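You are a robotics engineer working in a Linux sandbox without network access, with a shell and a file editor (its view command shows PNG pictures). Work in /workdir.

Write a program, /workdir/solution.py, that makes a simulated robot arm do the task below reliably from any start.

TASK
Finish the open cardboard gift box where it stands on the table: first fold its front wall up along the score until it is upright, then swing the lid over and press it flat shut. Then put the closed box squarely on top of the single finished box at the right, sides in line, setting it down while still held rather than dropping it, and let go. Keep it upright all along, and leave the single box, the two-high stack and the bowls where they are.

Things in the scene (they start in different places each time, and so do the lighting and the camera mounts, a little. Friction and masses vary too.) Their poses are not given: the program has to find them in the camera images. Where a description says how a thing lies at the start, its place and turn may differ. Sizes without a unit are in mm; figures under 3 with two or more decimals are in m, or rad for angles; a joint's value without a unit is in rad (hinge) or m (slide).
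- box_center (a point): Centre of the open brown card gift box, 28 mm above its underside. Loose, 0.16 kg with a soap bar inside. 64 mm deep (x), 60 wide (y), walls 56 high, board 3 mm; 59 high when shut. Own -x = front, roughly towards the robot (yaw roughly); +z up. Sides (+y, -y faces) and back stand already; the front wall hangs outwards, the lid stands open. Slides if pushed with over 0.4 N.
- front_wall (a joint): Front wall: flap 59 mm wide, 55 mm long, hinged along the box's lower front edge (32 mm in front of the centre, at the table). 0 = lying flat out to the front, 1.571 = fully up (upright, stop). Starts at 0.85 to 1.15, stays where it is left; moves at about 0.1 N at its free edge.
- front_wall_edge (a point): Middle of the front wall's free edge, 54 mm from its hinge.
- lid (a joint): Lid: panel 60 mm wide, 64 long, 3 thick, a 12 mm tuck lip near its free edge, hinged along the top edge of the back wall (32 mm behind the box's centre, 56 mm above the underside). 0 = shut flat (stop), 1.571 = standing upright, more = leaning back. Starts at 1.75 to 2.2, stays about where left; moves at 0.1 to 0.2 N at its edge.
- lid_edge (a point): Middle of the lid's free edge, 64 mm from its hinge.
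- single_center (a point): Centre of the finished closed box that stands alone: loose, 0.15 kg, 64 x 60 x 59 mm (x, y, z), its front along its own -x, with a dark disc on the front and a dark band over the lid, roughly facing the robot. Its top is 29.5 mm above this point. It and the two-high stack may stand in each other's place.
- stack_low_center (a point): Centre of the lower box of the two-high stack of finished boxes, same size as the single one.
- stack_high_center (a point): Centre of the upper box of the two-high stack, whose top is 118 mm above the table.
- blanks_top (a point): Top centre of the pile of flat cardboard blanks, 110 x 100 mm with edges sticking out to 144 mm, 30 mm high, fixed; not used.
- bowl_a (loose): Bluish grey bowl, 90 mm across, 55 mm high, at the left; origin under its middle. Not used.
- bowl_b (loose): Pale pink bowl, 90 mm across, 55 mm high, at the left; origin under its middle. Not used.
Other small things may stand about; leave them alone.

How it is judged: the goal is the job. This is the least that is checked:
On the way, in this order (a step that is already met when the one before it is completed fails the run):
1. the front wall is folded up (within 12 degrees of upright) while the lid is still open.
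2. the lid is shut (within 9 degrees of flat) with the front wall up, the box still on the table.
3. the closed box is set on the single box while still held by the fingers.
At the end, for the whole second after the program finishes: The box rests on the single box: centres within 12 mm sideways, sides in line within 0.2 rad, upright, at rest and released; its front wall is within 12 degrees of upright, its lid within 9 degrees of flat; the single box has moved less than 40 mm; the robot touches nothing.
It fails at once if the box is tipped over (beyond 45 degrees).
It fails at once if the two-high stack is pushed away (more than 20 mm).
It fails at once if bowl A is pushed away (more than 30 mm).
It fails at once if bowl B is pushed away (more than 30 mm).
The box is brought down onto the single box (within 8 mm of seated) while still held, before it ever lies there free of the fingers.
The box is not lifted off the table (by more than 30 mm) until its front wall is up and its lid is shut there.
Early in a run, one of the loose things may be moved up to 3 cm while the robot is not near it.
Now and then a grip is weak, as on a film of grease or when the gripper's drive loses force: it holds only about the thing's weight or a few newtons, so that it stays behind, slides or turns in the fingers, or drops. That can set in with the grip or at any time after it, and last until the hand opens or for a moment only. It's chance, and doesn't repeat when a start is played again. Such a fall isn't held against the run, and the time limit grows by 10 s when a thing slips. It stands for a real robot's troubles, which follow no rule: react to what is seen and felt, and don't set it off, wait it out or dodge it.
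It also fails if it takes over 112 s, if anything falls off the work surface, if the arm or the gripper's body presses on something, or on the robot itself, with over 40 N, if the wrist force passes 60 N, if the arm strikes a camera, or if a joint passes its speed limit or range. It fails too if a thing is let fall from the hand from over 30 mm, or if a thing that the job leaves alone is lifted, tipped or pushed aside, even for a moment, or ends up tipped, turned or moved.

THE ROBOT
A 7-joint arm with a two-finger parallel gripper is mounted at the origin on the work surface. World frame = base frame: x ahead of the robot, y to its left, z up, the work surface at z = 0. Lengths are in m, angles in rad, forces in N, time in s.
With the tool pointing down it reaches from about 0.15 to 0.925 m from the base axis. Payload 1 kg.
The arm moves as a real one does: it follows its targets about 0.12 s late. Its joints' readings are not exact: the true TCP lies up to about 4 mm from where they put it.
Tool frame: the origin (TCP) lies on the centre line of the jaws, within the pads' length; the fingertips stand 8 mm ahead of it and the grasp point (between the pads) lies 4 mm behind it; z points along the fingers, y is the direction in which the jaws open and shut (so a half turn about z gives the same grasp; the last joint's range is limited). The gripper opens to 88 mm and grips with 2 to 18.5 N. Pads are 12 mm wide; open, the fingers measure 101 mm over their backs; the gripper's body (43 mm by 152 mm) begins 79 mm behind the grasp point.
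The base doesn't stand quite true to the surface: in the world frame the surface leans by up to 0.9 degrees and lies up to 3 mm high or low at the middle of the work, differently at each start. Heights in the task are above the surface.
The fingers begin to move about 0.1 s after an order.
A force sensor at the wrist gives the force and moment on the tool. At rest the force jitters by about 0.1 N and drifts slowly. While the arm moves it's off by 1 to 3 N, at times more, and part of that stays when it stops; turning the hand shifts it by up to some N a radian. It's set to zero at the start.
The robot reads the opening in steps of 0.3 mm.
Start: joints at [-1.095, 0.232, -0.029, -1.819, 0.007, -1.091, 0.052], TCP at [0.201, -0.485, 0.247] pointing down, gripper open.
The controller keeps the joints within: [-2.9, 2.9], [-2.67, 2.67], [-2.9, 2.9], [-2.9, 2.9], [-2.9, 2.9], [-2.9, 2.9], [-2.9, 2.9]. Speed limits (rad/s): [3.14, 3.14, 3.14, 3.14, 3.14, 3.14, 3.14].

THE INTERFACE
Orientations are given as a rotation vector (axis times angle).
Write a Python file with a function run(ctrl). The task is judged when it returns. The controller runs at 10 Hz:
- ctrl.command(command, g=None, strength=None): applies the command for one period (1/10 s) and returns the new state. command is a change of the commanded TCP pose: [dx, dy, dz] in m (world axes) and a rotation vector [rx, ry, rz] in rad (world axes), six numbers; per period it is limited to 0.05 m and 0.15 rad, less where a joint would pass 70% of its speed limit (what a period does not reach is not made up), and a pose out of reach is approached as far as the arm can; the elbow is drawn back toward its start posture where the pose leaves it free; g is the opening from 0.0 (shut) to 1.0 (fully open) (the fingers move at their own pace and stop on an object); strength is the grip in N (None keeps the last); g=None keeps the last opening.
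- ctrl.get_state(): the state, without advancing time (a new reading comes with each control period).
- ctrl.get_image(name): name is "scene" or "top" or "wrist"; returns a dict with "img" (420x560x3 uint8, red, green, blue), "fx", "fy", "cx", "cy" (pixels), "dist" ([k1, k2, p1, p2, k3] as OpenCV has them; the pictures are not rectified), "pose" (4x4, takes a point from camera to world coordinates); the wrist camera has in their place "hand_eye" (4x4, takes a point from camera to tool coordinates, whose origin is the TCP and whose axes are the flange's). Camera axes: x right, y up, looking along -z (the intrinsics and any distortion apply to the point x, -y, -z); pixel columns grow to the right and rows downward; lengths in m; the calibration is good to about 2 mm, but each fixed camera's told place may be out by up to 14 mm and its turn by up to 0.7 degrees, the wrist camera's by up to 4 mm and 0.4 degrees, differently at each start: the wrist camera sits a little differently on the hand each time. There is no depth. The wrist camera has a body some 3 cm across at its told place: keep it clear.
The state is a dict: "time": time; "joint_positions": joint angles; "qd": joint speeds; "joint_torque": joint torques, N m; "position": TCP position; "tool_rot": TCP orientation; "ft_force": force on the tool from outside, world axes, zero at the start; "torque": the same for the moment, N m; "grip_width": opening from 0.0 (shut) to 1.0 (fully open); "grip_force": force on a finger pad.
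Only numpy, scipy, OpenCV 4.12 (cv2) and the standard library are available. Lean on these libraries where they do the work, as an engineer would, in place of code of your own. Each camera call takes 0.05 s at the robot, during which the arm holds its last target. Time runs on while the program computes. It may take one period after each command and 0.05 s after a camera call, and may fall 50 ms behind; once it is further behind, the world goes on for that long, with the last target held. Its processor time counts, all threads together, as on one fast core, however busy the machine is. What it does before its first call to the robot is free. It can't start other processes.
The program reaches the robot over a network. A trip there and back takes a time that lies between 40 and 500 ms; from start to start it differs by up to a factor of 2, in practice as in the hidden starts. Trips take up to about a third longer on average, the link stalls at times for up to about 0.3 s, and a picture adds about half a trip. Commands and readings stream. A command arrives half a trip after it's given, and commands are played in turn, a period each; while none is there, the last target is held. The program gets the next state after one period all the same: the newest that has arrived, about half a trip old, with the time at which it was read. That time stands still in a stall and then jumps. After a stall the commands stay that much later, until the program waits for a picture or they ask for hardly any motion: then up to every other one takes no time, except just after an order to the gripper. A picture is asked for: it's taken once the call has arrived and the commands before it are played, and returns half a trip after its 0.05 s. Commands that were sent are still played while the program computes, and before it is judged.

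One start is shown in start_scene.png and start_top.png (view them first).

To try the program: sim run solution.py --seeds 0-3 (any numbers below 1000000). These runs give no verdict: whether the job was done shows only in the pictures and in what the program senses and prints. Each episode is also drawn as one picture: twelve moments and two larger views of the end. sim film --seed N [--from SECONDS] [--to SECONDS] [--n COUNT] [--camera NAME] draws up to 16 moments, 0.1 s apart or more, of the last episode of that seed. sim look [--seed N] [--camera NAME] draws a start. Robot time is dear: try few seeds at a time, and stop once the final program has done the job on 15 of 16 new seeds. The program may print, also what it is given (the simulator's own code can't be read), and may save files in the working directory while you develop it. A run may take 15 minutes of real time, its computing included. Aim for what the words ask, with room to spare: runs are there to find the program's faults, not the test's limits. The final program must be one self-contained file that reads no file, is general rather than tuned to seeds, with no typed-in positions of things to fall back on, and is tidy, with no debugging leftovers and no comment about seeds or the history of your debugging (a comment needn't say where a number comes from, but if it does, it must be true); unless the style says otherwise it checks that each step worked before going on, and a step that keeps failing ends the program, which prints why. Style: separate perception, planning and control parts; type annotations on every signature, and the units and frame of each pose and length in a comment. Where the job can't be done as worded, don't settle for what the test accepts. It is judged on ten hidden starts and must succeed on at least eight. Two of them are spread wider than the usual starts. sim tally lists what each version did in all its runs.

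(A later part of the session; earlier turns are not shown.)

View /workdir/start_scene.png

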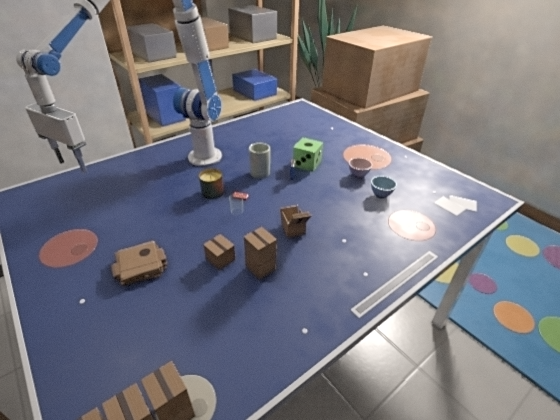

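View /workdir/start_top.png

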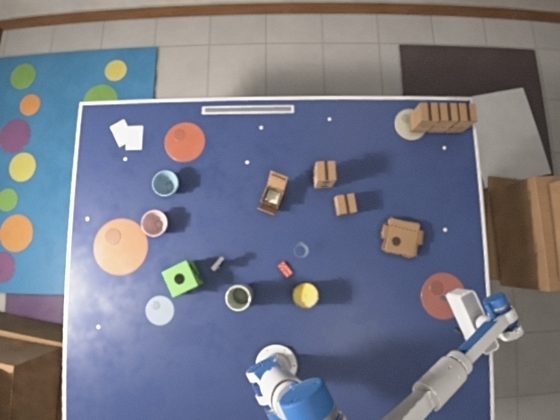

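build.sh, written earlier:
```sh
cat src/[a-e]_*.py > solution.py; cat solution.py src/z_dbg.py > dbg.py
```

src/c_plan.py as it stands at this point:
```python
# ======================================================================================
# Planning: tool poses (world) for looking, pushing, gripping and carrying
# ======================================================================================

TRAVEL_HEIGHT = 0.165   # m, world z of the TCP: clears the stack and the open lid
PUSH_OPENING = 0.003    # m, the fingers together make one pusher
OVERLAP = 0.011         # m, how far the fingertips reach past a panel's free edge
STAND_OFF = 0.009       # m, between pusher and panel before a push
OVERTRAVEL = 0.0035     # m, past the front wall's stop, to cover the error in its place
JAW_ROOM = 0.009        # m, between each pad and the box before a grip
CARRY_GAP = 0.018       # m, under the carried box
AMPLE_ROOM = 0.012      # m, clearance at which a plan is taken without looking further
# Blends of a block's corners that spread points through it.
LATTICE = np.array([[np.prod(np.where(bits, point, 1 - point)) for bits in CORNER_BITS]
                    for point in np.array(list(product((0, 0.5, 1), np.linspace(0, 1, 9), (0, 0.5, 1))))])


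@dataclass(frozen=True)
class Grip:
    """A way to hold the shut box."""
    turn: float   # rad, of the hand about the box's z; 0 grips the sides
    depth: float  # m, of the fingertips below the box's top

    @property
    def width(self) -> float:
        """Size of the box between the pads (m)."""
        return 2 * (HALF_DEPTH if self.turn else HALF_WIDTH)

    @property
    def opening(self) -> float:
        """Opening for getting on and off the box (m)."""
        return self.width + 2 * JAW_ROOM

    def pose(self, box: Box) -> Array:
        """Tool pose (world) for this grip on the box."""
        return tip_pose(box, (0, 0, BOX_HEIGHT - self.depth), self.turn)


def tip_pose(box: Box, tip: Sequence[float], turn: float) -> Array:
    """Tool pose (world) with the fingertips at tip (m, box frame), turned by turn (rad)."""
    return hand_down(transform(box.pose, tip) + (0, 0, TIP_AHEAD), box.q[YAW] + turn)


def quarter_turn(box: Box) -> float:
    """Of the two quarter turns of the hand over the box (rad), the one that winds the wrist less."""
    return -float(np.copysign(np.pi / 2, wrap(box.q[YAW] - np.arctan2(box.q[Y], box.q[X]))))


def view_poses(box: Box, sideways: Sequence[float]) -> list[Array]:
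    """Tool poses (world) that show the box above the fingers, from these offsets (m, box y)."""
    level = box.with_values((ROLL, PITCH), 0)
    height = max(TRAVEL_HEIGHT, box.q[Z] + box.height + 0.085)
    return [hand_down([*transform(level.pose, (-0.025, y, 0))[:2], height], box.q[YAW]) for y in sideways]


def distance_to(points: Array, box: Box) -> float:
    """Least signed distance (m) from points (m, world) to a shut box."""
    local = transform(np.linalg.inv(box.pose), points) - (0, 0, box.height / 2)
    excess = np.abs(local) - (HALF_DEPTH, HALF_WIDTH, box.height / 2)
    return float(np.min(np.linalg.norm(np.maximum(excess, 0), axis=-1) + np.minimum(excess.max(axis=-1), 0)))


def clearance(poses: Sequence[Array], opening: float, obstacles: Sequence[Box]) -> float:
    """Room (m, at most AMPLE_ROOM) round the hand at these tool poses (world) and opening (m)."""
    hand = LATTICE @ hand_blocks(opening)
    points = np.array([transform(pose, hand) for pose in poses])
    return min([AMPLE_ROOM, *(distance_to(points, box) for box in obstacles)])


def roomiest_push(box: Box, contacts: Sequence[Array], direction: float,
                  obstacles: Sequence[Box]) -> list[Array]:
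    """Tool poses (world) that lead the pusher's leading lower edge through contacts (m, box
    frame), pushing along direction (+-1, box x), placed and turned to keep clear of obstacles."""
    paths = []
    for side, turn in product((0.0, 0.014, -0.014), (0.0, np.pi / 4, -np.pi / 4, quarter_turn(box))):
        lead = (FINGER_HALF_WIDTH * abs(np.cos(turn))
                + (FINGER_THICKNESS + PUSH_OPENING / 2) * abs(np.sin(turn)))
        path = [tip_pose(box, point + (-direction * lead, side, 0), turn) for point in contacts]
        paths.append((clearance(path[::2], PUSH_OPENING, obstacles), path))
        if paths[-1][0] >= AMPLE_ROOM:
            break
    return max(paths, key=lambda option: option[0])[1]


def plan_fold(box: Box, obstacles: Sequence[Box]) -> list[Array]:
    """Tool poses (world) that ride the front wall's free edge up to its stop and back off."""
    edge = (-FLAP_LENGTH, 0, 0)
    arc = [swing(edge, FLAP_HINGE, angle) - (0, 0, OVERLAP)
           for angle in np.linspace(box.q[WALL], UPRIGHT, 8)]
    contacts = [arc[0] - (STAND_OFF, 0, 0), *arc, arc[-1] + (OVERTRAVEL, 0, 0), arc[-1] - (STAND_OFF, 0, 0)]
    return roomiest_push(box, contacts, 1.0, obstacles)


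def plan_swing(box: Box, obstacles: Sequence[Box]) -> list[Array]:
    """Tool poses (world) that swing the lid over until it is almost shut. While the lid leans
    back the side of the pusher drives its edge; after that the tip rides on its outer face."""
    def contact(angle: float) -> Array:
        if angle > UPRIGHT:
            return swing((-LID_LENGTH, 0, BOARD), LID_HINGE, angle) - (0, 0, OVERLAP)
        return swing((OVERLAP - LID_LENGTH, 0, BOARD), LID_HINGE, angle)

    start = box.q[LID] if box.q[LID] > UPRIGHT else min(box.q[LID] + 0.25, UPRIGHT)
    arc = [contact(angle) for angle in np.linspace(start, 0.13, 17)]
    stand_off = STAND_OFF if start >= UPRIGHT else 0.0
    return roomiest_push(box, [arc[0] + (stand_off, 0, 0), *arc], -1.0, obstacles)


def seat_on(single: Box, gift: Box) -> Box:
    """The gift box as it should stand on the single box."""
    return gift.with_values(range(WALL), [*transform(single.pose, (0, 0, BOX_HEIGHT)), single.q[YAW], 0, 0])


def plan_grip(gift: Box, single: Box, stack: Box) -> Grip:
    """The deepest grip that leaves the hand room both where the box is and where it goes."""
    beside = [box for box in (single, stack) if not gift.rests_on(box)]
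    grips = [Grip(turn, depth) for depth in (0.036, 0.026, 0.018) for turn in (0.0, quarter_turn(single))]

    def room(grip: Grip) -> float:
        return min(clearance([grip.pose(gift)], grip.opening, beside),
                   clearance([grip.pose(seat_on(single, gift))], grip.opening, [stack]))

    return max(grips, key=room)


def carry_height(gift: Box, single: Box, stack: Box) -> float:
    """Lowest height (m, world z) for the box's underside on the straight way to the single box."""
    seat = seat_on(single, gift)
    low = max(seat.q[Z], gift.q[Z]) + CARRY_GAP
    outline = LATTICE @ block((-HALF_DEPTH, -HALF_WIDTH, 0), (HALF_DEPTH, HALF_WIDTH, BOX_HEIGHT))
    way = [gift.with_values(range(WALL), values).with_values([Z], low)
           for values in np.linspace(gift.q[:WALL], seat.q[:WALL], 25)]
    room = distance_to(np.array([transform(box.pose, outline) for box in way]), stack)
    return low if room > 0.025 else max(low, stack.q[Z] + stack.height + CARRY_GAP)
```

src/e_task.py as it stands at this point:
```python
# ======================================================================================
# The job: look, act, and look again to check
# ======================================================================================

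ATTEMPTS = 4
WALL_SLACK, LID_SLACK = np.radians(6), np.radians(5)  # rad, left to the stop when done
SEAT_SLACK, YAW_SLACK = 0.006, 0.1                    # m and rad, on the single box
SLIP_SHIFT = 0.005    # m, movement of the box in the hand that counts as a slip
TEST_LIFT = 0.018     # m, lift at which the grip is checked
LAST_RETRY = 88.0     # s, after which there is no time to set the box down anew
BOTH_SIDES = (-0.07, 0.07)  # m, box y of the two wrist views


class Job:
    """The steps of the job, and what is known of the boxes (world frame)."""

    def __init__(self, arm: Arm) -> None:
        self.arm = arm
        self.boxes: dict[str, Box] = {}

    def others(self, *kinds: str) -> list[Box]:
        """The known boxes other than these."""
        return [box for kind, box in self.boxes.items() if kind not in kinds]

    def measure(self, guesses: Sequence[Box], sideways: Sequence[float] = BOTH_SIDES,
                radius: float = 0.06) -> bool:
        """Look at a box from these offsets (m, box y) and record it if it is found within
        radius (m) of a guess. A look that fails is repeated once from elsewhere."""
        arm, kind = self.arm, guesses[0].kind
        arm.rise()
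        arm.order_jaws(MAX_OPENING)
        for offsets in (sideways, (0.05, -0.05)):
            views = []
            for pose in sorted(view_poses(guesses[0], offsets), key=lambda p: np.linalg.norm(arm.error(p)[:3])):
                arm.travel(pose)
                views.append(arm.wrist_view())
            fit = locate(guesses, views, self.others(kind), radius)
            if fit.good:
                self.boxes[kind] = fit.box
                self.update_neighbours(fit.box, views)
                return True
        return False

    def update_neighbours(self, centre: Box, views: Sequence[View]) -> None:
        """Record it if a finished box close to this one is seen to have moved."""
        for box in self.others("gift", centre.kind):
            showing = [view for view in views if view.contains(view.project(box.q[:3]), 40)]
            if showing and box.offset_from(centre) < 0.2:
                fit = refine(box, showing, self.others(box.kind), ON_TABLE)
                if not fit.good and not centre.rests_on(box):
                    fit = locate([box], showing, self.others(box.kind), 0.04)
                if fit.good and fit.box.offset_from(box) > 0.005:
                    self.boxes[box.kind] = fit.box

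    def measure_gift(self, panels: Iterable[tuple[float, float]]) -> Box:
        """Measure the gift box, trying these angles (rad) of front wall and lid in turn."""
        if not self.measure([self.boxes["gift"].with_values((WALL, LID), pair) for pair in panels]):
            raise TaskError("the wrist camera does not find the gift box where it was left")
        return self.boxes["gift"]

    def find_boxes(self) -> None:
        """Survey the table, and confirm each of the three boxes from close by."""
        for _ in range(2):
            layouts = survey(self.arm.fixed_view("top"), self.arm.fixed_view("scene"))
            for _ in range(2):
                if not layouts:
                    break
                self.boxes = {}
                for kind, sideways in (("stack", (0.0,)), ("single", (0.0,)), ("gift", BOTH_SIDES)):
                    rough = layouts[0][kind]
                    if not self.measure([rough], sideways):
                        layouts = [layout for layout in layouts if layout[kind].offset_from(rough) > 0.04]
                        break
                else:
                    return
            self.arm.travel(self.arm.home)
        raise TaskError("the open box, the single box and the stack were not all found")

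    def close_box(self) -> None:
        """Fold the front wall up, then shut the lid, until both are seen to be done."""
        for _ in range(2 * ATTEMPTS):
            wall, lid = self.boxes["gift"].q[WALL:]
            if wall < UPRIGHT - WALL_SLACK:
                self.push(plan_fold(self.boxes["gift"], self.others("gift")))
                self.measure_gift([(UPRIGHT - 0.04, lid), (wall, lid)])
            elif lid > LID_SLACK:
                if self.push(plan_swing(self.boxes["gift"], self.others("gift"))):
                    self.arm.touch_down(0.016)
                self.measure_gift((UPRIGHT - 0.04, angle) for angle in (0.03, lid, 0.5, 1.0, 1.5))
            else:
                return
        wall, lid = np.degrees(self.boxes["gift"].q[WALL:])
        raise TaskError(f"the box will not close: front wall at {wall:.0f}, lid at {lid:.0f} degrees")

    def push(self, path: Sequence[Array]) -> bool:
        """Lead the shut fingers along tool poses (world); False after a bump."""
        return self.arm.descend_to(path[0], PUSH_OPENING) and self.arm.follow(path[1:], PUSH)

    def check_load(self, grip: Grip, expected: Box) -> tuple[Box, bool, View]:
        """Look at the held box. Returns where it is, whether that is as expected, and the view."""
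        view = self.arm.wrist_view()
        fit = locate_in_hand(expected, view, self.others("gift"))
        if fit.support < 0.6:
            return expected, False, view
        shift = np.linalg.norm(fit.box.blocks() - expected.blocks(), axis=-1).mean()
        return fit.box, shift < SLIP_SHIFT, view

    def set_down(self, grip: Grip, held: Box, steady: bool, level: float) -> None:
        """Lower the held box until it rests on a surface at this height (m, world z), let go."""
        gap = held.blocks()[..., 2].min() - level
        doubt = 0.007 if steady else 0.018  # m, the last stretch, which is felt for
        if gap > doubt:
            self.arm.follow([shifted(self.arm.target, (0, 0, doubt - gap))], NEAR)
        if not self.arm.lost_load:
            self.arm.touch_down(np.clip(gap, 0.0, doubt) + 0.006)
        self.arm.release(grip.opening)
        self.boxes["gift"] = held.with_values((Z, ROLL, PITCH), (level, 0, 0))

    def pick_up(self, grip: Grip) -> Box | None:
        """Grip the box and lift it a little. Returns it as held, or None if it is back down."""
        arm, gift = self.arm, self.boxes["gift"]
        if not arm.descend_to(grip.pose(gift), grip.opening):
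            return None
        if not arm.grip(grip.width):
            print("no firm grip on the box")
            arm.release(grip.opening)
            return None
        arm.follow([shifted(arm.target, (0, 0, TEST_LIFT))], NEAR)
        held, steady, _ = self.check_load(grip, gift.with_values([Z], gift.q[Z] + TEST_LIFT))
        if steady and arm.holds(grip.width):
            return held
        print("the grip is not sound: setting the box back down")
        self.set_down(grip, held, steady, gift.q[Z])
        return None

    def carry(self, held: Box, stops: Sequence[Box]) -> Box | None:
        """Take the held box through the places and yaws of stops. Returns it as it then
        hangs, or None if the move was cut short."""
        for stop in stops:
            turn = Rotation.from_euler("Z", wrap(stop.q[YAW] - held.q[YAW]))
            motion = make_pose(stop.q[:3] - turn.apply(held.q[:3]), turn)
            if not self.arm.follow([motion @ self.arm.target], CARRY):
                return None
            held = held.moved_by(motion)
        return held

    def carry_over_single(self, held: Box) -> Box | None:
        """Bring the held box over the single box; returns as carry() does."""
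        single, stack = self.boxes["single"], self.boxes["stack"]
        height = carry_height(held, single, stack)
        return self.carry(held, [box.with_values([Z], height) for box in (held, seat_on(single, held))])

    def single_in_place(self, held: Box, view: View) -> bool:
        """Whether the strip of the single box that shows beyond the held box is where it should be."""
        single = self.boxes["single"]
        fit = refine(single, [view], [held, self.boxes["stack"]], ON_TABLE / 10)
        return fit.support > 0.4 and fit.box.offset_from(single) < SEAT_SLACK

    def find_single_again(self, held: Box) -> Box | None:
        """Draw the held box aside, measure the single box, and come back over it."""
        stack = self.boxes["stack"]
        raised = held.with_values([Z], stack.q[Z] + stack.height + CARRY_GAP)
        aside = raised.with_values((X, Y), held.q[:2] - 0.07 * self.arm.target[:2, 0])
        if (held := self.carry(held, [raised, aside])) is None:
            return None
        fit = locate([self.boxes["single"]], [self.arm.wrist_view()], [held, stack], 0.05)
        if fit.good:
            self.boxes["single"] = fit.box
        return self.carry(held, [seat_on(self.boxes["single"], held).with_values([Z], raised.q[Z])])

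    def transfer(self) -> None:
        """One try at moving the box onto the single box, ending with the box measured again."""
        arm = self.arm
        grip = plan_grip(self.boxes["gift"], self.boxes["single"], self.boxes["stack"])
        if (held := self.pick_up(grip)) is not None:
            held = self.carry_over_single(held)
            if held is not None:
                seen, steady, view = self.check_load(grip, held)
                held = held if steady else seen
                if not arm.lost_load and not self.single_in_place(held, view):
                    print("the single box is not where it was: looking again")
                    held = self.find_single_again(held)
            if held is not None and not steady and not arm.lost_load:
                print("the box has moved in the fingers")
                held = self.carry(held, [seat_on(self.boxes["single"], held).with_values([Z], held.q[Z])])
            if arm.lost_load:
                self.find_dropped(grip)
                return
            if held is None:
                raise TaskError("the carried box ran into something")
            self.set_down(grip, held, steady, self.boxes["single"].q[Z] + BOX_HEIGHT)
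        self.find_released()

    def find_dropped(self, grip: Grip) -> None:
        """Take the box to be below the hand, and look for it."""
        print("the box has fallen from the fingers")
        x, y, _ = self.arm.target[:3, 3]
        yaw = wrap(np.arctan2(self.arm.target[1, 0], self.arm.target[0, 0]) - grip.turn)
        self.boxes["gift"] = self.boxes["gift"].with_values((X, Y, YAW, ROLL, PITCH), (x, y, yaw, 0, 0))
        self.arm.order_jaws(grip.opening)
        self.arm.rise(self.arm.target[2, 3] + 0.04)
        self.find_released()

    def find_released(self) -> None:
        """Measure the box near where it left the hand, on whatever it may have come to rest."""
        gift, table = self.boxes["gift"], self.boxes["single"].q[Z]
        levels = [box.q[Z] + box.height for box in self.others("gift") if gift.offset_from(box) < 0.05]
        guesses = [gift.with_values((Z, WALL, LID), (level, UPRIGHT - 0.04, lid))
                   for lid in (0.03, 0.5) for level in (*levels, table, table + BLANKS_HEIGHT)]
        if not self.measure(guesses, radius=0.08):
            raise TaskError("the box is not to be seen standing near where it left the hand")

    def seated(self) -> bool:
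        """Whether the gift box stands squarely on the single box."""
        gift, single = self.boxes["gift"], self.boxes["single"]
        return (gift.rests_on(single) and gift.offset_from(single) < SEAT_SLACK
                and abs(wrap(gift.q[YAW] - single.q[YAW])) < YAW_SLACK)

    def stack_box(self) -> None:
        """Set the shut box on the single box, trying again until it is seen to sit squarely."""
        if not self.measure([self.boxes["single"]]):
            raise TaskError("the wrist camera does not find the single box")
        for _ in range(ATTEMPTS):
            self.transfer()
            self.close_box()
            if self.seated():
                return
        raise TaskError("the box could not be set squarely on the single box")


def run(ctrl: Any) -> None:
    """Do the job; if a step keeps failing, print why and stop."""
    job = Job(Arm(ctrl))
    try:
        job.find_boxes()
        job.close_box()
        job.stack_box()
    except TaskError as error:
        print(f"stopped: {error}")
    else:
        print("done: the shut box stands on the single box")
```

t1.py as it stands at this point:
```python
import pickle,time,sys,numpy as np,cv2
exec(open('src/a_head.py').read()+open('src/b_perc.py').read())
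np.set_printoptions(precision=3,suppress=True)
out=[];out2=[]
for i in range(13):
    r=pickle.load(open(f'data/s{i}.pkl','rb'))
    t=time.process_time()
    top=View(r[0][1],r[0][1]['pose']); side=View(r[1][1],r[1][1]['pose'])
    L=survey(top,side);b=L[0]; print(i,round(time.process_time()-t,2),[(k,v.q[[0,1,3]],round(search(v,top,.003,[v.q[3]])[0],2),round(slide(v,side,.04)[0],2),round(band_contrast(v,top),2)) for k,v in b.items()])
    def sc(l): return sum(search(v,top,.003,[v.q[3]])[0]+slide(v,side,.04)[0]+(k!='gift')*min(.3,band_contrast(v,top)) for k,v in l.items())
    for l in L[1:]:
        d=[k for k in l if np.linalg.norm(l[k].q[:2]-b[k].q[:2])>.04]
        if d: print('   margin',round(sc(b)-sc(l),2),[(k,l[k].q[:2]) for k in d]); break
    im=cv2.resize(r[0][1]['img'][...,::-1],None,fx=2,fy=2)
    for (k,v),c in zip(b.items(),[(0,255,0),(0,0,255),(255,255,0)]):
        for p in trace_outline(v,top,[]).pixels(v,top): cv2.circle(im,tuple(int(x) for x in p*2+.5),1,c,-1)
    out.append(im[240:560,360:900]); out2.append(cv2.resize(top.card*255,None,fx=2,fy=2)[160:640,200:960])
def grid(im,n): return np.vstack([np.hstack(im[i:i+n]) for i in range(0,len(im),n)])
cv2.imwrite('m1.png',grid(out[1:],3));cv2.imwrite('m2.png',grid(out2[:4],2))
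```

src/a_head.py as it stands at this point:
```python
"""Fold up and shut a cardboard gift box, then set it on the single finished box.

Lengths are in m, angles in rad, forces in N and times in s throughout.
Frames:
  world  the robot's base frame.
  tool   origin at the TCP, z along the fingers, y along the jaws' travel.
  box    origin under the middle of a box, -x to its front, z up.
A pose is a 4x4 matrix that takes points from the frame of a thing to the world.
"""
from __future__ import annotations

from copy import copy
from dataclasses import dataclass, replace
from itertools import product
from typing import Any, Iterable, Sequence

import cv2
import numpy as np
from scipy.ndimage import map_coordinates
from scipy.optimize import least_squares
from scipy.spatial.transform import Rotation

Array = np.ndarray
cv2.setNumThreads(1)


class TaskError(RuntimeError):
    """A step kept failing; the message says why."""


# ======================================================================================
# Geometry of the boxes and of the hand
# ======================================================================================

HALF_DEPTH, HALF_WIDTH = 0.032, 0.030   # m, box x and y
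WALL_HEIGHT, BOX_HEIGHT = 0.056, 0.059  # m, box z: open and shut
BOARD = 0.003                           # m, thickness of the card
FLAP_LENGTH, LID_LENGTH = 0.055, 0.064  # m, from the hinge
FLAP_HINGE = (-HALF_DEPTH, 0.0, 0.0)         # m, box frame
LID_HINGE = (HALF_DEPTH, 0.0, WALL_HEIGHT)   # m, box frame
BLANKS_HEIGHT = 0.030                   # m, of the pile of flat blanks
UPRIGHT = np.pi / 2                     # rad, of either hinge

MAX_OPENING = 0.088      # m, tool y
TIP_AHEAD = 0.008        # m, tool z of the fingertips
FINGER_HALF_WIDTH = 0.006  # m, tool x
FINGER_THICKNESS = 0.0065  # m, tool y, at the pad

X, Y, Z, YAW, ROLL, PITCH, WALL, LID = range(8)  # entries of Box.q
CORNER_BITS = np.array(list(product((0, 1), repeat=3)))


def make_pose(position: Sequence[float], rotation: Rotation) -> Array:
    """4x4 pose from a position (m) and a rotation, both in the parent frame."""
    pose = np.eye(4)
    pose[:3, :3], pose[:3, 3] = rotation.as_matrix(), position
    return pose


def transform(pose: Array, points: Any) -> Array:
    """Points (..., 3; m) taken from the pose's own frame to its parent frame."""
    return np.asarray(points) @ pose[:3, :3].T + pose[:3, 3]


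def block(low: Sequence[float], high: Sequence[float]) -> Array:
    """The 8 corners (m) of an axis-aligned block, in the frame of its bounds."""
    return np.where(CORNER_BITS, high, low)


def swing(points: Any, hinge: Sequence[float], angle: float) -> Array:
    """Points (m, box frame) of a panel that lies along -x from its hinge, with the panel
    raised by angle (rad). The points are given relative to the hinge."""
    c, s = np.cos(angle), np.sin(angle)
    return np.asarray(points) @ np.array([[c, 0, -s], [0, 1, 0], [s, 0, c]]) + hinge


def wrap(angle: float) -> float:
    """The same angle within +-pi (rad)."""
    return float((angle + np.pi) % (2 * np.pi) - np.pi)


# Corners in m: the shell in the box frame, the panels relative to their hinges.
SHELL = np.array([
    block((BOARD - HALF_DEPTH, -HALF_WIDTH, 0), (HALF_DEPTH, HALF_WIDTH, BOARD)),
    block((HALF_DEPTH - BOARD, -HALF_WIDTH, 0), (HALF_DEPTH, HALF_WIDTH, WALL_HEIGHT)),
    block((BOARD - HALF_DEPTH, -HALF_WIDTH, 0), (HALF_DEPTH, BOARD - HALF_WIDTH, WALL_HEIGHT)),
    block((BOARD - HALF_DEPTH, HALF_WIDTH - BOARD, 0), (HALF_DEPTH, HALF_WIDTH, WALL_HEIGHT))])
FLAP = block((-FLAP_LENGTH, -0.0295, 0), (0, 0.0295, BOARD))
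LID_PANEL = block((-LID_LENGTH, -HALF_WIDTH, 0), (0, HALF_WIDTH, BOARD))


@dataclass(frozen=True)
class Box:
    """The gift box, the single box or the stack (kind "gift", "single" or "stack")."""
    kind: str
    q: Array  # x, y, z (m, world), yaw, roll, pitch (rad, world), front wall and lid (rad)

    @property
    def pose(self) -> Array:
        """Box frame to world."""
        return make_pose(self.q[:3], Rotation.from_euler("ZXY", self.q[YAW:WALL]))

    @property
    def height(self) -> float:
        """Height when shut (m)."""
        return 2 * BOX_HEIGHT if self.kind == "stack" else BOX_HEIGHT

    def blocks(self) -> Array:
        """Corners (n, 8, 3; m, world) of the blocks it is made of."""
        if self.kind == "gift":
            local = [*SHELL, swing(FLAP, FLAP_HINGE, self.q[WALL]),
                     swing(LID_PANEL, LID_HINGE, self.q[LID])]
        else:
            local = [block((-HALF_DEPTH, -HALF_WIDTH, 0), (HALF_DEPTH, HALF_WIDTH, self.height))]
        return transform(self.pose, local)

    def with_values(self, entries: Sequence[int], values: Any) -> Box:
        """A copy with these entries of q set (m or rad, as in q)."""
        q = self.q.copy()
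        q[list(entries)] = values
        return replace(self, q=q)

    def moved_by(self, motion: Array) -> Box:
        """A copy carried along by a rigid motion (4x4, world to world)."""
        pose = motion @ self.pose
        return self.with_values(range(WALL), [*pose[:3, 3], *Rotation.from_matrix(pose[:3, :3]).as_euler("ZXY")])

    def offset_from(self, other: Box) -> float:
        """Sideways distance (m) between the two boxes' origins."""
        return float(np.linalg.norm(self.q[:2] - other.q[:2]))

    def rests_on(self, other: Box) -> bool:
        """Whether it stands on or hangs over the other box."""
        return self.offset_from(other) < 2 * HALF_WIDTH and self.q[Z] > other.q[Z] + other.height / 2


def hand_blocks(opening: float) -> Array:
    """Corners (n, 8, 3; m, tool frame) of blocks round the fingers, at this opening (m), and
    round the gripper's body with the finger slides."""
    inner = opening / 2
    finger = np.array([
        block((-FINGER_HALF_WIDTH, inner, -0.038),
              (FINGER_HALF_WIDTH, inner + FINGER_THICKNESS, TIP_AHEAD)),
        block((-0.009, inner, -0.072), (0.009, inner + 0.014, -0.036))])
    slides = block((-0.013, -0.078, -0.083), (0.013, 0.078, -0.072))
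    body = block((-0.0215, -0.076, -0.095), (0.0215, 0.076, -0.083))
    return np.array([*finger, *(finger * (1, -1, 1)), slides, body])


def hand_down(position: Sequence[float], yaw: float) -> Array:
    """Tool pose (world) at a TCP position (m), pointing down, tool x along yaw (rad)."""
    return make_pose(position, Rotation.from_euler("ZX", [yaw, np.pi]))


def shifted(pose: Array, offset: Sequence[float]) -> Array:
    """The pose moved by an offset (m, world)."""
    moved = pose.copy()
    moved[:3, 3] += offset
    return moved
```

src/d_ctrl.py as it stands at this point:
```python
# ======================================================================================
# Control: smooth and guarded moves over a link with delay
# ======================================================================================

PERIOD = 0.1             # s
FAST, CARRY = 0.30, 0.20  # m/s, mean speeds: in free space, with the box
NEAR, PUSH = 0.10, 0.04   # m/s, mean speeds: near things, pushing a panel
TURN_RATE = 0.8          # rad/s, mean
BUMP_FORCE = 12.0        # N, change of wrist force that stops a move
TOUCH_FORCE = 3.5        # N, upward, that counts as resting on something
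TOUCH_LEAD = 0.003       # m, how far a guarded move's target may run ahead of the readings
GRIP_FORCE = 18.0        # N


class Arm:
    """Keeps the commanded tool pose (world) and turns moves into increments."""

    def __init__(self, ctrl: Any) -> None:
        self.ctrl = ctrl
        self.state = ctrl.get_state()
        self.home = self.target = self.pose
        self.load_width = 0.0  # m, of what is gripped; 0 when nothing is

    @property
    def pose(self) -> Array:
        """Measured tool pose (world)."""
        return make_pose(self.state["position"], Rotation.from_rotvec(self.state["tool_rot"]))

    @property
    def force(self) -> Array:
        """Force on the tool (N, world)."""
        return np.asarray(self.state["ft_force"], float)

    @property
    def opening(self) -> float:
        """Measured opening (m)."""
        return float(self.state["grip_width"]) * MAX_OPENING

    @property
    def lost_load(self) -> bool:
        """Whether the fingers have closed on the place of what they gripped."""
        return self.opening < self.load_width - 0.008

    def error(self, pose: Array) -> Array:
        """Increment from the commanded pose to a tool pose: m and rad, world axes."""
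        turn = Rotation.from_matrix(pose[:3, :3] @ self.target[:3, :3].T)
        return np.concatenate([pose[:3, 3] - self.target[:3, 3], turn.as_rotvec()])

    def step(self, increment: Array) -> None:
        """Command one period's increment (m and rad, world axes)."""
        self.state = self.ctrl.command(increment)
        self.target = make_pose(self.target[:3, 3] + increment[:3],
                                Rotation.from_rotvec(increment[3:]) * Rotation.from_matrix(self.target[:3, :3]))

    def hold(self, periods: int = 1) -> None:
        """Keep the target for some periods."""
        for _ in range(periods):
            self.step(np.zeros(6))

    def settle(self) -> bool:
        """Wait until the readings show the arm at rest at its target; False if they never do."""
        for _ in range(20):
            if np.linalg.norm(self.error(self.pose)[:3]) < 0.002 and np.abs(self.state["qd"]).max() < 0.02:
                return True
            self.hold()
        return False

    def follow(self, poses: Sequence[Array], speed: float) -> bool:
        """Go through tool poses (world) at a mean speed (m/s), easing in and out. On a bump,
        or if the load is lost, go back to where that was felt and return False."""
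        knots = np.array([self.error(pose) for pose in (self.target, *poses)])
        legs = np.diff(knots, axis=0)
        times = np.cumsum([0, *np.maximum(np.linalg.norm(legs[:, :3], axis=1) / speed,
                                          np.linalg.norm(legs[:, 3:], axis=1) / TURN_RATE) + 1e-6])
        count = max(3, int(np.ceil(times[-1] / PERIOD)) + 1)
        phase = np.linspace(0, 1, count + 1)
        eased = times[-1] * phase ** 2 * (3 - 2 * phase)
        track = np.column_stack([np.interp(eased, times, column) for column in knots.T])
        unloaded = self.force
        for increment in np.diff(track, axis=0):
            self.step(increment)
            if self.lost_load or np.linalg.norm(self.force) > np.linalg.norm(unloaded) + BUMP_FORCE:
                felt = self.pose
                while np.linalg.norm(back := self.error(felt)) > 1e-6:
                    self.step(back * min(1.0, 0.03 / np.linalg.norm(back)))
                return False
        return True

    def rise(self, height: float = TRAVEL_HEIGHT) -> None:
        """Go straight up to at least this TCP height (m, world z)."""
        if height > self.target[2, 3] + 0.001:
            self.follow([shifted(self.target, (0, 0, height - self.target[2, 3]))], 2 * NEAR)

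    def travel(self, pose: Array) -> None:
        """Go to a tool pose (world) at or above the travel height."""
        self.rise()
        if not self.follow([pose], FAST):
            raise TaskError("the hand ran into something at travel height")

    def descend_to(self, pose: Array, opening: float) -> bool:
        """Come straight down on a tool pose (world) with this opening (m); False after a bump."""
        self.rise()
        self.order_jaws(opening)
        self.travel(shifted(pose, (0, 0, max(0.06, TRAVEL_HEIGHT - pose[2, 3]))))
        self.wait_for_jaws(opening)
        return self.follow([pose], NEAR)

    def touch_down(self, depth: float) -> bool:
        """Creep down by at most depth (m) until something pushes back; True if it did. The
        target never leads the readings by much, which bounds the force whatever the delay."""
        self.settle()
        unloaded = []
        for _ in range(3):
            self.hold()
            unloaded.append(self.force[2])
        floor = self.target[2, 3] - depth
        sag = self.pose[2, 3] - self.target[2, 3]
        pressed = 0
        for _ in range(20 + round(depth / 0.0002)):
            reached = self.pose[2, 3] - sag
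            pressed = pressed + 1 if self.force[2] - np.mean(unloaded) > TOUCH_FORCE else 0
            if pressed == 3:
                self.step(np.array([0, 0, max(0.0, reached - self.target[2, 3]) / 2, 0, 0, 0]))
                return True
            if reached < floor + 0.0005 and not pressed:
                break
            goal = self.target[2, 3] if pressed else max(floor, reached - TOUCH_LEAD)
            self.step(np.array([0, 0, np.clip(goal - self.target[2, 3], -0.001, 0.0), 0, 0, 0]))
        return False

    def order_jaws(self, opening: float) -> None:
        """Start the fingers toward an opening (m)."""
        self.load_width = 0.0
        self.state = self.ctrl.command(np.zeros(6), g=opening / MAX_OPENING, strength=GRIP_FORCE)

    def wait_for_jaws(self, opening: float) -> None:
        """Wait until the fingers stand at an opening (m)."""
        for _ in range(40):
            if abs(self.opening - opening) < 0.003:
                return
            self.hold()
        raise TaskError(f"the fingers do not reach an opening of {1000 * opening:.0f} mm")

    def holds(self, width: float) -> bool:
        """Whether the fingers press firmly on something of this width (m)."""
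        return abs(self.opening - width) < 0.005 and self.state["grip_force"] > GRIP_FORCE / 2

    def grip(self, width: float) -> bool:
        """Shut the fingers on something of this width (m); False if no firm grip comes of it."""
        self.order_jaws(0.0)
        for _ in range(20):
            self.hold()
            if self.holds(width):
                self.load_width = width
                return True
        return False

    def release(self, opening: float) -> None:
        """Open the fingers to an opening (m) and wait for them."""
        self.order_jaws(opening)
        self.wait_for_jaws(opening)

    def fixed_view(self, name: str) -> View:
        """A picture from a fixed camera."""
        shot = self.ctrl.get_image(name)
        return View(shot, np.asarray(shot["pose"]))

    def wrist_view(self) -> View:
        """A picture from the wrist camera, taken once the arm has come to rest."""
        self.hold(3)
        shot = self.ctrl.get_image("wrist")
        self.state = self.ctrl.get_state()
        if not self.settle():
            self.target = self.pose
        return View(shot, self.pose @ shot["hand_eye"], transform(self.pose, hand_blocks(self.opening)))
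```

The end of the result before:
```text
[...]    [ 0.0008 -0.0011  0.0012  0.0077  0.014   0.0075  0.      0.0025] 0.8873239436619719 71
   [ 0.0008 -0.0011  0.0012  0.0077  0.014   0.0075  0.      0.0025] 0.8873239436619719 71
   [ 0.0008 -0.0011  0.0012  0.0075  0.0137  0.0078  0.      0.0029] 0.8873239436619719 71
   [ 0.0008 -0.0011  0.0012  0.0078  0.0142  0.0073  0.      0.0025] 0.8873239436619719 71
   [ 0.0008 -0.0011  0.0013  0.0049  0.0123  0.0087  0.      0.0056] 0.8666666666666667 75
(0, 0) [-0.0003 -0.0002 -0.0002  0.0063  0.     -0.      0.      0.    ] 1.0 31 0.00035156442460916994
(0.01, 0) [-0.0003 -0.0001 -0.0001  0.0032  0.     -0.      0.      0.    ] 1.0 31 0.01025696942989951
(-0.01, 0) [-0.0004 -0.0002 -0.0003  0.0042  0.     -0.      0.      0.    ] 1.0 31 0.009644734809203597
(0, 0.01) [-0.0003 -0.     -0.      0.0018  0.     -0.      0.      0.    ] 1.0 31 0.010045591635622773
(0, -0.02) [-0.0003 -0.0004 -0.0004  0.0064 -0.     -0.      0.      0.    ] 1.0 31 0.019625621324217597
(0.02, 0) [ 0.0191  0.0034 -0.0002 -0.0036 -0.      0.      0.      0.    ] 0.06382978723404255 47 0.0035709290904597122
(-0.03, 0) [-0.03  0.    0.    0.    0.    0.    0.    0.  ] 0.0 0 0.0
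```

```bash
cd /workdir; cat > ed.py <<'E'
def sub(f,*pairs):
    s=open(f).read()
    for a,b in pairs:
        assert s.count(a)==1,(f,a,s.count(a)); s=s.replace(a,b)
    open(f,'w').write(s)
def cut(f,a,b,new):
    s=open(f).read(); i=s.index(a); j=s.index(b,i) if b else len(s); open(f,'w').write(s[:i]+new+s[j:])
E
python3 - <<'E'
from ed import *
sub('src/c_plan.py',("max(seat.q[Z], gift.q[Z]) + CARRY_GAP","max(seat.q[Z] + CARRY_GAP, gift.q[Z])"))
f='src/e_task.py'
cut(f,'    def check_load','    def set_down','''    def check_load(self, expected: Box, view: View) -> tuple[Box, bool]:
        """Where the held box is in this wrist view, and whether it has stayed put between the
        pads. A shift along the jaws does not count: they centre the box as they shut."""
        fit = locate_in_hand(expected, view, self.others("gift"))
        if fit.support < 0.6:
            return expected, False
        shifts = (fit.box.blocks() - expected.blocks()) @ self.arm.target[:3, (0, 2)]  # m, tool x and z
        return fit.box, bool(np.linalg.norm(shifts, axis=-1).mean() < SLIP_SHIFT)

''')
sub(f,("held, steady, _ = self.check_load(grip, gift.with_values([Z], gift.q[Z] + TEST_LIFT))","held, steady = self.check_load(gift.with_values([Z], gift.q[Z] + TEST_LIFT), arm.wrist_view())"))
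cut(f,'    def set_down','    def seated','''    def set_down(self, grip: Grip, held: Box, steady: bool, level: float) -> None:
        """Lower the held box until it rests on a surface at this height (m, world z); let go."""
        arm = self.arm
        gap = held.blocks()[..., 2].min() - level
        doubt = 0.007 if steady else 0.018  # m, the last stretch, which is felt for
        if gap > doubt:
            arm.follow([shifted(arm.target, (0, 0, doubt - gap))], NEAR)
        arm.touch_down(np.clip(gap, 0.0, doubt) + 0.006)
        arm.release(grip.opening)
        self.boxes["gift"] = held.with_values((Z, ROLL, PITCH), (level, 0, 0))

    def pick_up(self, grip: Grip) -> Box | None:
        """Grip the box and lift it a little. Returns it as held, or None if it is back down."""
        arm, gift = self.arm, self.boxes["gift"]
        if not arm.descend_to(grip.pose(gift), grip.opening):
            print("the fingers met something on the way down")
            return None
        if not arm.grip(grip.width):
            print("no firm grip on the box")
            arm.release(grip.opening)
            return None
        arm.follow([shifted(arm.target, (0, 0, TEST_LIFT))], NEAR)
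        held, steady = self.check_load(gift.with_values([Z], gift.q[Z] + TEST_LIFT), arm.wrist_view())
        if steady and arm.holds(grip.width):
            return held
        print("the grip is not sound: setting the box back down")
        self.set_down(grip, held, steady, gift.q[Z])
        return None

    def carry(self, held: Box, stops: Sequence[Box]) -> Box:
        """Take the held box through the places and yaws of stops; returns it as it then hangs."""
        for stop in stops:
            turn = Rotation.from_euler("Z", wrap(stop.q[YAW] - held.q[YAW]))
            motion = make_pose(stop.q[:3] - turn.apply(held.q[:3]), turn)
            if not self.arm.follow([motion @ self.arm.target], CARRY):
                raise TaskError("the carried box ran into something")
            held = held.moved_by(motion)
        return held

    def over_single(self, held: Box, height: float) -> Box:
        """The held box lined up over the single box, its underside at height (m, world z)."""
        return seat_on(self.boxes["single"], held).with_values([Z], height)

    def single_in_place(self, held: Box, view: View) -> bool:
        """Whether the strip of the single box that shows past the held box is where it should be."""
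        single = self.boxes["single"]
        fit = refine(single, [view], [held, self.boxes["stack"]], ON_TABLE / 10)
        return fit.support > 0.4 and fit.box.offset_from(single) < SEAT_SLACK

    def find_single_again(self, held: Box) -> Box:
        """Draw the held box aside, measure the single box and come back; returns the held box."""
        stack = self.boxes["stack"]
        raised = held.with_values([Z], stack.q[Z] + stack.height + CARRY_GAP)
        aside = raised.with_values((X, Y), held.q[:2] - 0.07 * self.arm.target[:2, 0])
        held = self.carry(held, [raised, aside])
        fit = locate([self.boxes["single"]], [self.arm.wrist_view()], [held, stack], 0.05)
        if fit.good:
            self.boxes["single"] = fit.box
        return self.carry(held, [self.over_single(held, raised.q[Z])])

    def deliver(self, grip: Grip, held: Box) -> None:
        """Carry the held box over the single box, check both, and set it down."""
        height = carry_height(held, self.boxes["single"], self.boxes["stack"])
        held = self.carry(held, [held.with_values([Z], height), self.over_single(held, height)])
        view = self.arm.wrist_view()
        seen, steady = self.check_load(held, view)
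        if not steady:
            print("the box has moved in the fingers")
            held = self.carry(seen, [self.over_single(seen, seen.q[Z])])
        elif not self.single_in_place(held, view):
            print("the single box is not where it was: looking again")
            held = self.find_single_again(held)
        self.set_down(grip, held, steady, self.boxes["single"].q[Z] + BOX_HEIGHT)

    def transfer(self) -> bool:
        """One try at moving the box onto the single box, after which it is measured again.
        True if it was set down there while held."""
        arm = self.arm
        grip = plan_grip(self.boxes["gift"], self.boxes["single"], self.boxes["stack"])
        try:
            held = self.pick_up(grip)
            if held is not None:
                self.deliver(grip, held)
        except LoadLost:
            print("the box has fallen from the fingers")
            held = None
            x, y, z = arm.target[:3, 3]
            yaw = wrap(np.arctan2(arm.target[1, 0], arm.target[0, 0]) - grip.turn)
            self.boxes["gift"] = self.boxes["gift"].with_values((X, Y, YAW), (x, y, yaw))
            arm.order_jaws(grip.opening)
            arm.rise(z + 0.04)
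        self.find_released()
        return held is not None

    def find_released(self) -> None:
        """Measure the box near where it left the hand, on whatever it may have come to rest."""
        gift, table = self.boxes["gift"], self.boxes["single"].q[Z]
        tops = [box.q[Z] + box.height for box in self.others("gift") if gift.offset_from(box) < 0.055]
        guesses = [gift.with_values((Z, ROLL, PITCH, WALL, LID), (level, 0, 0, UPRIGHT - 0.04, lid))
                   for lid in (0.03, 0.5) for level in (*tops, table, table + BLANKS_HEIGHT)]
        if not self.measure(guesses, radius=0.08):
            raise TaskError("the box is not to be seen standing near where it left the hand")

''')
sub(f,('''            self.transfer()
            self.close_box()
            if self.seated():
                return
''','''            delivered = self.transfer()
            self.close_box()
            if delivered and self.seated():
                return
            if delivered and self.arm.state["time"] > LAST_RETRY:
                raise TaskError("the box does not sit squarely, and no time is left to set it anew")
'''))
sub('src/a_head.py',('''says why."""
''','''says why."""


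class LoadLost(TaskError):
    """The fingers have closed on the place of what they gripped."""
'''))
f='src/d_ctrl.py'
cut(f,'    @property\n    def lost_load','    def error','')
sub(f,('''easing in and out. On a bump,
        or if the load is lost, go back to where that was felt and return False."""''','''easing in and out. On a bump,
        go back to where it was felt and return False."""'''),
 ("if self.lost_load or np.linalg","if np.linalg"),
 ('''                felt = self.pose
                while np.linalg.norm(back := self.error(felt)) > 1e-6:
                    self.step(back * min(1.0, 0.03 / np.linalg.norm(back)))
''','''                self.go_back()
'''),
 ('''    def hold(self''','''        if self.opening < self.load_width - 0.008:
            self.load_width = 0.0
            self.go_back()
            raise LoadLost("the box has fallen from the fingers")

    def go_back(self) -> None:
        """Return the target to the pose of the latest reading."""
        felt = self.pose
        while (size := np.linalg.norm(back := self.error(felt))) > 1e-6:
            self.step(back * min(1.0, 0.03 / size))

    def hold(self'''),
 ("self.target[:3, :3]))\n\n        if self.opening","self.target[:3, :3]))\n        if self.opening"),
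 ('''(m and rad, world axes)."""
        self.state''','''(m and rad, world axes), and watch the load."""
        self.state'''))
E
sh build.sh; sim run dbg.py --seeds 1-4
```

```text
seed 1: ran (51.65 s, 1.5 s of it while the program computed)
  peaks (forces smoothed over 0.04 s; joint_speed as a share of its limit): {'wrist_N': 16.8, 'joint_speed': 0.41}
  printed:
      4.0 fit stack [ 0.5879 -0.3451  0.0015  0.2939  0.0072  0.0021  1.      1.97  ] sup 0.92 n 93 cpu 0.11
      6.0 fit single [ 0.5117 -0.1724  0.0017 -0.3702 -0.0002  0.0001  1.      1.97  ] sup 1.00 n 86 cpu 0.09
      10.0 fit gift [ 0.6649  0.1639 -0.0027  0.7831  0.0121  0.0026  0.9574  1.9493] sup 0.79 n 364 cpu 0.30
      17.5 fit gift [ 0.6654  0.1646 -0.0014  0.7862  0.0137  0.0035  1.5428  1.9422] sup 0.83 n 276 cpu 0.23
      28.6 fit gift [ 0.6649  0.1645 -0.0021  0.7823  0.0119  0.0025  1.5395  0.028 ] sup 0.91 n 292 cpu 0.20
      32.6 fit single [ 0.5112 -0.1714 -0.0003 -0.3714 -0.0017  0.0031  1.      1.97  ] sup 0.78 n 174 cpu 0.16
      37.6 fit gift [0.664  0.1669 0.016  0.7745 0.0132 0.0089 1.5395 0.0179] sup 1.00 n 127 cpu 0.10
      41.0 fit gift [ 0.5121 -0.1717  0.077  -0.3704  0.0108  0.0072  1.5395  0.0153] sup 1.00 n 67 cpu 0.14
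      41.0 fit single [ 0.5116 -0.1718 -0.0002 -0.3661 -0.0017  0.0031  1.      1.97  ] sup 1.00 n 31 cpu 0.09
      49.5 fit gift [ 0.5123 -0.1716  0.0604 -0.3754  0.0004  0.0014  1.5469  0.0129] sup 1.00 n 127 cpu 0.28
      49.5 fit single [ 0.5118 -0.1721  0.0027 -0.3752 -0.0017  0.0031  1.      1.97  ] sup 1.00 n 36 cpu 0.18
    done: the shut box stands on the single box
    data/r_87842598.pkl
seed 2: ran (50.58 s, 2.08 s of it while the program computed)
  peaks (forces smoothed over 0.04 s; joint_speed as a share of its limit): {'wrist_N': 11.91, 'joint_speed': 0.52}
  printed:
      3.5 fit stack [ 0.6005 -0.3642 -0.0039  0.2117 -0.0005 -0.0012  1.      1.97  ] sup 1.00 n 90 cpu 0.06
      5.2 fit single [ 0.5861 -0.1767 -0.0024  0.406   0.0005 -0.0017  1.      1.97  ] sup 1.00 n 82 cpu 0.09
      5.2 fit stack [ 0.5983 -0.3673 -0.0059  0.2246 -0.0006 -0.0017  1.      1.97  ] sup 1.00 n 39 cpu 0.06
      5.2 fit stack [ 0.5983 -0.3669 -0.0054  0.2235 -0.0005 -0.0017  1.      1.97  ] sup 1.00 n 39 cpu 0.11
      9.2 fit gift [ 0.659   0.1002  0.0007 -0.464   0.0074  0.0026  1.0065  2.0651] sup 0.81 n 313 cpu 0.31
      16.8 fit gift [ 0.6578  0.1007  0.0005 -0.4614  0.0102  0.0052  1.5397  2.0831] sup 0.80 n 290 cpu 0.39
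      16.8 fit gift [ 0.6579  0.1006  0.0005 -0.4606  0.0104  0.005   1.6097  2.0815] sup 0.55 n 389 cpu 0.44
      28.0 fit gift [ 0.6583  0.1004 -0.     -0.4637  0.0118  0.0031  1.5322  0.0184] sup 0.85 n 254 cpu 0.21
      31.7 fit single [ 0.585  -0.1774 -0.0032  0.4035  0.0041 -0.0026  1.      1.97  ] sup 0.76 n 170 cpu 0.18
      31.7 fit stack [ 0.5996 -0.3663 -0.0047  0.2222 -0.0065 -0.0054  1.      1.97  ] sup 1.00 n 100 cpu 0.09
      36.4 fit gift [ 0.6589  0.0984  0.0159 -0.4643 -0.0016 -0.0006  1.5322  0.0086] sup 1.00 n 134 cpu 0.11
      39.2 fit gift [ 0.5847 -0.1772  0.0748  0.4018 -0.0013 -0.0019  1.5322  0.0045] sup 1.00 n 75 cpu 0.13
      39.2 fit single [ 0.5858 -0.1763 -0.0032  0.4165  0.0041 -0.0026  1.      1.97  ] sup 1.00 n 30 cpu 0.08
      47.8 fit gift [ 0.5843 -0.1784  0.0575  0.4006  0.001  -0.0004  1.5421 -0.0071] sup 0.74 n 127 cpu 0.26
      47.8 fit gift [ 0.5929 -0.2021  0.0031  0.3143  0.0001 -0.0008  1.2034  0.1699] sup 0.39 n 122 cpu 0.35
      47.8 fit gift [ 0.5843 -0.1784  0.0574  0.4006  0.001  -0.0006  1.5419 -0.0057] sup 0.74 n 127 cpu 0.33
      47.8 fit gift [ 0.5843 -0.1784  0.0575  0.4007  0.001  -0.0005  1.5422 -0.0068] sup 0.74 n 127 cpu 0.31
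      47.8 fit gift [ 0.5778 -0.209   0.0075  0.3998  0.0001 -0.0001  1.5405  0.0046] sup 0.33 n 129 cpu 0.32
      47.8 fit gift [ 0.5843 -0.1784  0.0574  0.401   0.001  -0.0006  1.5422 -0.0062] sup 0.74 n 127 cpu 0.28
      47.8 fit stack [ 0.6008 -0.365  -0.005   0.2236 -0.0057 -0.0054  1.      1.97  ] sup 1.00 n 87 cpu 0.08
      47.8 fit single [ 0.5853 -0.1764 -0.0021  0.407   0.0042 -0.0026  1.      1.97  ] sup 0.71 n 51 cpu 0.21
    done: the shut box stands on the single box
    data/r_84828508.pkl
seed 3: ran (49.08 s, 3.54 s of it while the program computed)
  peaks (forces smoothed over 0.04 s; joint_speed as a share of its limit): {'wrist_N': 12.63, 'joint_speed': 0.25}
  printed:
      3.9 fit stack [ 0.5964 -0.1724  0.0008  0.3153  0.0003  0.002   1.      1.97  ] sup 1.00 n 92 cpu 0.07
      5.5 fit single [ 0.6048 -0.3041  0.0004  0.0987  0.0002 -0.0011  1.      1.97  ] sup 1.00 n 84 cpu 0.06
      5.5 fit stack [ 0.5976 -0.1713  0.0017  0.316   0.0027  0.0038  1.      1.97  ] sup 1.00 n 97 cpu 0.07
      8.6 fit gift [ 0.604  -0.0113  0.0009  0.1715  0.0072 -0.0024  0.8786  1.9172] sup 0.80 n 403 cpu 0.22
      8.6 fit stack [ 0.5942 -0.1716  0.      0.3069  0.0059  0.0064  1.      1.97  ] sup 1.00 n 95 cpu 0.06
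      16.0 fit gift [ 0.6036 -0.0106  0.0027  0.1729  0.0094 -0.0031  1.6124  1.925 ] sup 0.76 n 278 cpu 0.32
      16.0 fit gift [ 0.6035 -0.0106  0.0027  0.1732  0.0095 -0.0029  1.4013  1.9257] sup 0.49 n 376 cpu 0.30
      16.0 fit stack [ 0.5949 -0.1705 -0.0003  0.3104  0.0079  0.0066  1.      1.97  ] sup 1.00 n 91 cpu 0.06
      27.2 fit gift [ 0.604  -0.0103  0.0037  0.1716  0.01   -0.0052  1.5863 -0.0217] sup 0.75 n 253 cpu 0.24
      27.2 fit gift [ 0.6042 -0.0102  0.0059  0.1821  0.0114 -0.0037  1.5969  1.6264] sup 0.72 n 267 cpu 0.34
      27.2 fit gift [ 0.604  -0.0103  0.0037  0.1716  0.01   -0.0052  1.5864 -0.0216] sup 0.75 n 253 cpu 0.27
      27.2 fit gift [ 0.604  -0.0103  0.0038  0.1721  0.0102 -0.0051  1.5526 -0.0236] sup 0.72 n 292 cpu 0.33
      27.2 fit gift [ 0.604  -0.0103  0.0037  0.1715  0.0099 -0.0052  1.5872 -0.0215] sup 0.75 n 253 cpu 0.31
      27.2 fit stack [ 0.5949 -0.1702 -0.0006  0.3103  0.0083  0.0066  1.      1.97  ] sup 1.00 n 92 cpu 0.09
      31.2 fit single [ 0.6045 -0.3036 -0.0011  0.0954  0.0034 -0.0024  1.      1.97  ] sup 1.00 n 172 cpu 0.13
      31.2 fit stack [ 0.5974 -0.1708  0.0003  0.3211  0.0125 -0.0007  1.      1.97  ] sup 0.92 n 179 cpu 0.16
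      35.9 fit gift [ 0.6051 -0.0103  0.0186  0.1752  0.0076 -0.0156  1.5863 -0.0112] sup 1.00 n 135 cpu 0.12
      38.9 fit gift [ 0.6049 -0.3033  0.1365  0.0955  0.0078 -0.0166  1.5863 -0.0108] sup 0.90 n 89 cpu 0.10
      38.9 fit single [ 0.6044 -0.3038 -0.0009  0.0968  0.0034 -0.0024  1.      1.97  ] sup 1.00 n 31 cpu 0.06
      46.3 fit gift [ 0.6027 -0.3038  0.0599  0.0872  0.0007 -0.0003  1.5872 -0.0138] sup 0.75 n 124 cpu 0.32
      46.3 fit gift [ 0.6001 -0.2878  0.0189  0.0807  0.0003 -0.0001  1.3322 -0.0515] sup 0.42 n 125 cpu 0.35
      46.3 fit gift [ 0.6027 -0.3038  0.0599  0.0868  0.0007 -0.0005  1.5869 -0.0121] sup 0.75 n 124 cpu 0.40
      46.3 fit gift [ 0.6027 -0.3038  0.0599  0.0869  0.0007 -0.0004  1.5871 -0.013 ] sup 0.75 n 124 cpu 0.39
      46.3 fit gift [ 0.5797 -0.2878  0.0135  0.0751 -0.0002 -0.      1.6441 -0.0577] sup 0.47 n 118 cpu 0.31
      46.3 fit gift [ 0.6027 -0.3038  0.0599  0.0872  0.0007 -0.0005  1.587  -0.0127] sup 0.75 n 124 cpu 0.46
      46.3 fit stack [ 0.5972 -0.1715  0.0015  0.3267  0.0134 -0.0041  1.      1.97  ] sup 0.78 n 167 cpu 0.21
      46.3 fit single [ 0.6032 -0.3035  0.0056  0.1001  0.0036 -0.0022  1.      1.97  ] sup 0.98 n 42 cpu 0.21
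    done: the shut box stands on the single box
    data/r_86895504.pkl
seed 4: ran (45.78 s, 1.62 s of it while the program computed)
  peaks (forces smoothed over 0.04 s; joint_speed as a share of its limit): {'wrist_N': 12.17, 'joint_speed': 0.36}
  printed:
      3.7 fit stack [ 0.6171 -0.3845  0.0012  0.3547  0.0001  0.0002  1.      1.97  ] sup 1.00 n 94 cpu 0.09
      5.8 fit single [ 0.5889 -0.271   0.0006 -0.3369  0.      0.0006  1.      1.97  ] sup 1.00 n 84 cpu 0.09
      5.8 fit stack [ 0.616  -0.3874 -0.0014  0.38   -0.0071 -0.0019  1.      1.97  ] sup 0.99 n 85 cpu 0.08
      9.0 fit gift [ 0.6213  0.0065 -0.0016 -0.3901 -0.0005  0.0015  1.0346  1.9227] sup 0.81 n 393 cpu 0.24
      16.2 fit gift [ 0.6222  0.0073 -0.0017 -0.3882  0.      0.0043  1.573   1.9294] sup 0.86 n 272 cpu 0.20
      26.0 fit gift [ 0.6221  0.0074 -0.0018 -0.3904  0.0001  0.0069  1.5719  0.0063] sup 0.94 n 252 cpu 0.22
      29.4 fit single [ 0.5892 -0.2696 -0.0008 -0.3375  0.0008  0.0032  1.      1.97  ] sup 0.97 n 173 cpu 0.17
      29.4 fit stack [ 0.6171 -0.3854 -0.0001  0.3592 -0.0071  0.0071  1.      1.97  ] sup 0.97 n 178 cpu 0.14
      34.0 fit gift [ 0.6223  0.0064  0.0162 -0.3838 -0.0033  0.0092  1.5719  0.0036] sup 1.00 n 128 cpu 0.11
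      36.6 fit gift [ 0.5897 -0.2691  0.0764 -0.3362 -0.0019  0.0092  1.5719  0.0024] sup 1.00 n 69 cpu 0.09
      36.6 fit single [ 0.5886 -0.2705 -0.0008 -0.3361  0.0008  0.0032  1.      1.97  ] sup 1.00 n 31 cpu 0.06
      43.7 fit gift [ 0.5897 -0.2686  0.0615 -0.3545  0.0007  0.0006  1.6012 -0.0227] sup 0.86 n 127 cpu 0.27
      43.7 fit stack [ 0.616  -0.3856  0.0011  0.3543 -0.0082  0.0182  1.      1.97  ] sup 0.88 n 176 cpu 0.18
      43.7 fit single [ 0.5902 -0.2702  0.0083 -0.3384  0.0007  0.0032  1.      1.97  ] sup 0.94 n 53 cpu 0.18
    done: the shut box stands on the single box
    data/r_84439955.pkl
seed 1 drawn, picture: /workdir/pics/film_18_1.png
seed 2 drawn, picture: /workdir/pics/film_18_2.png
seed 3 drawn, picture: /workdir/pics/film_18_3.png
seed 4 drawn, picture: /workdir/pics/film_18_4.png
4 run
```

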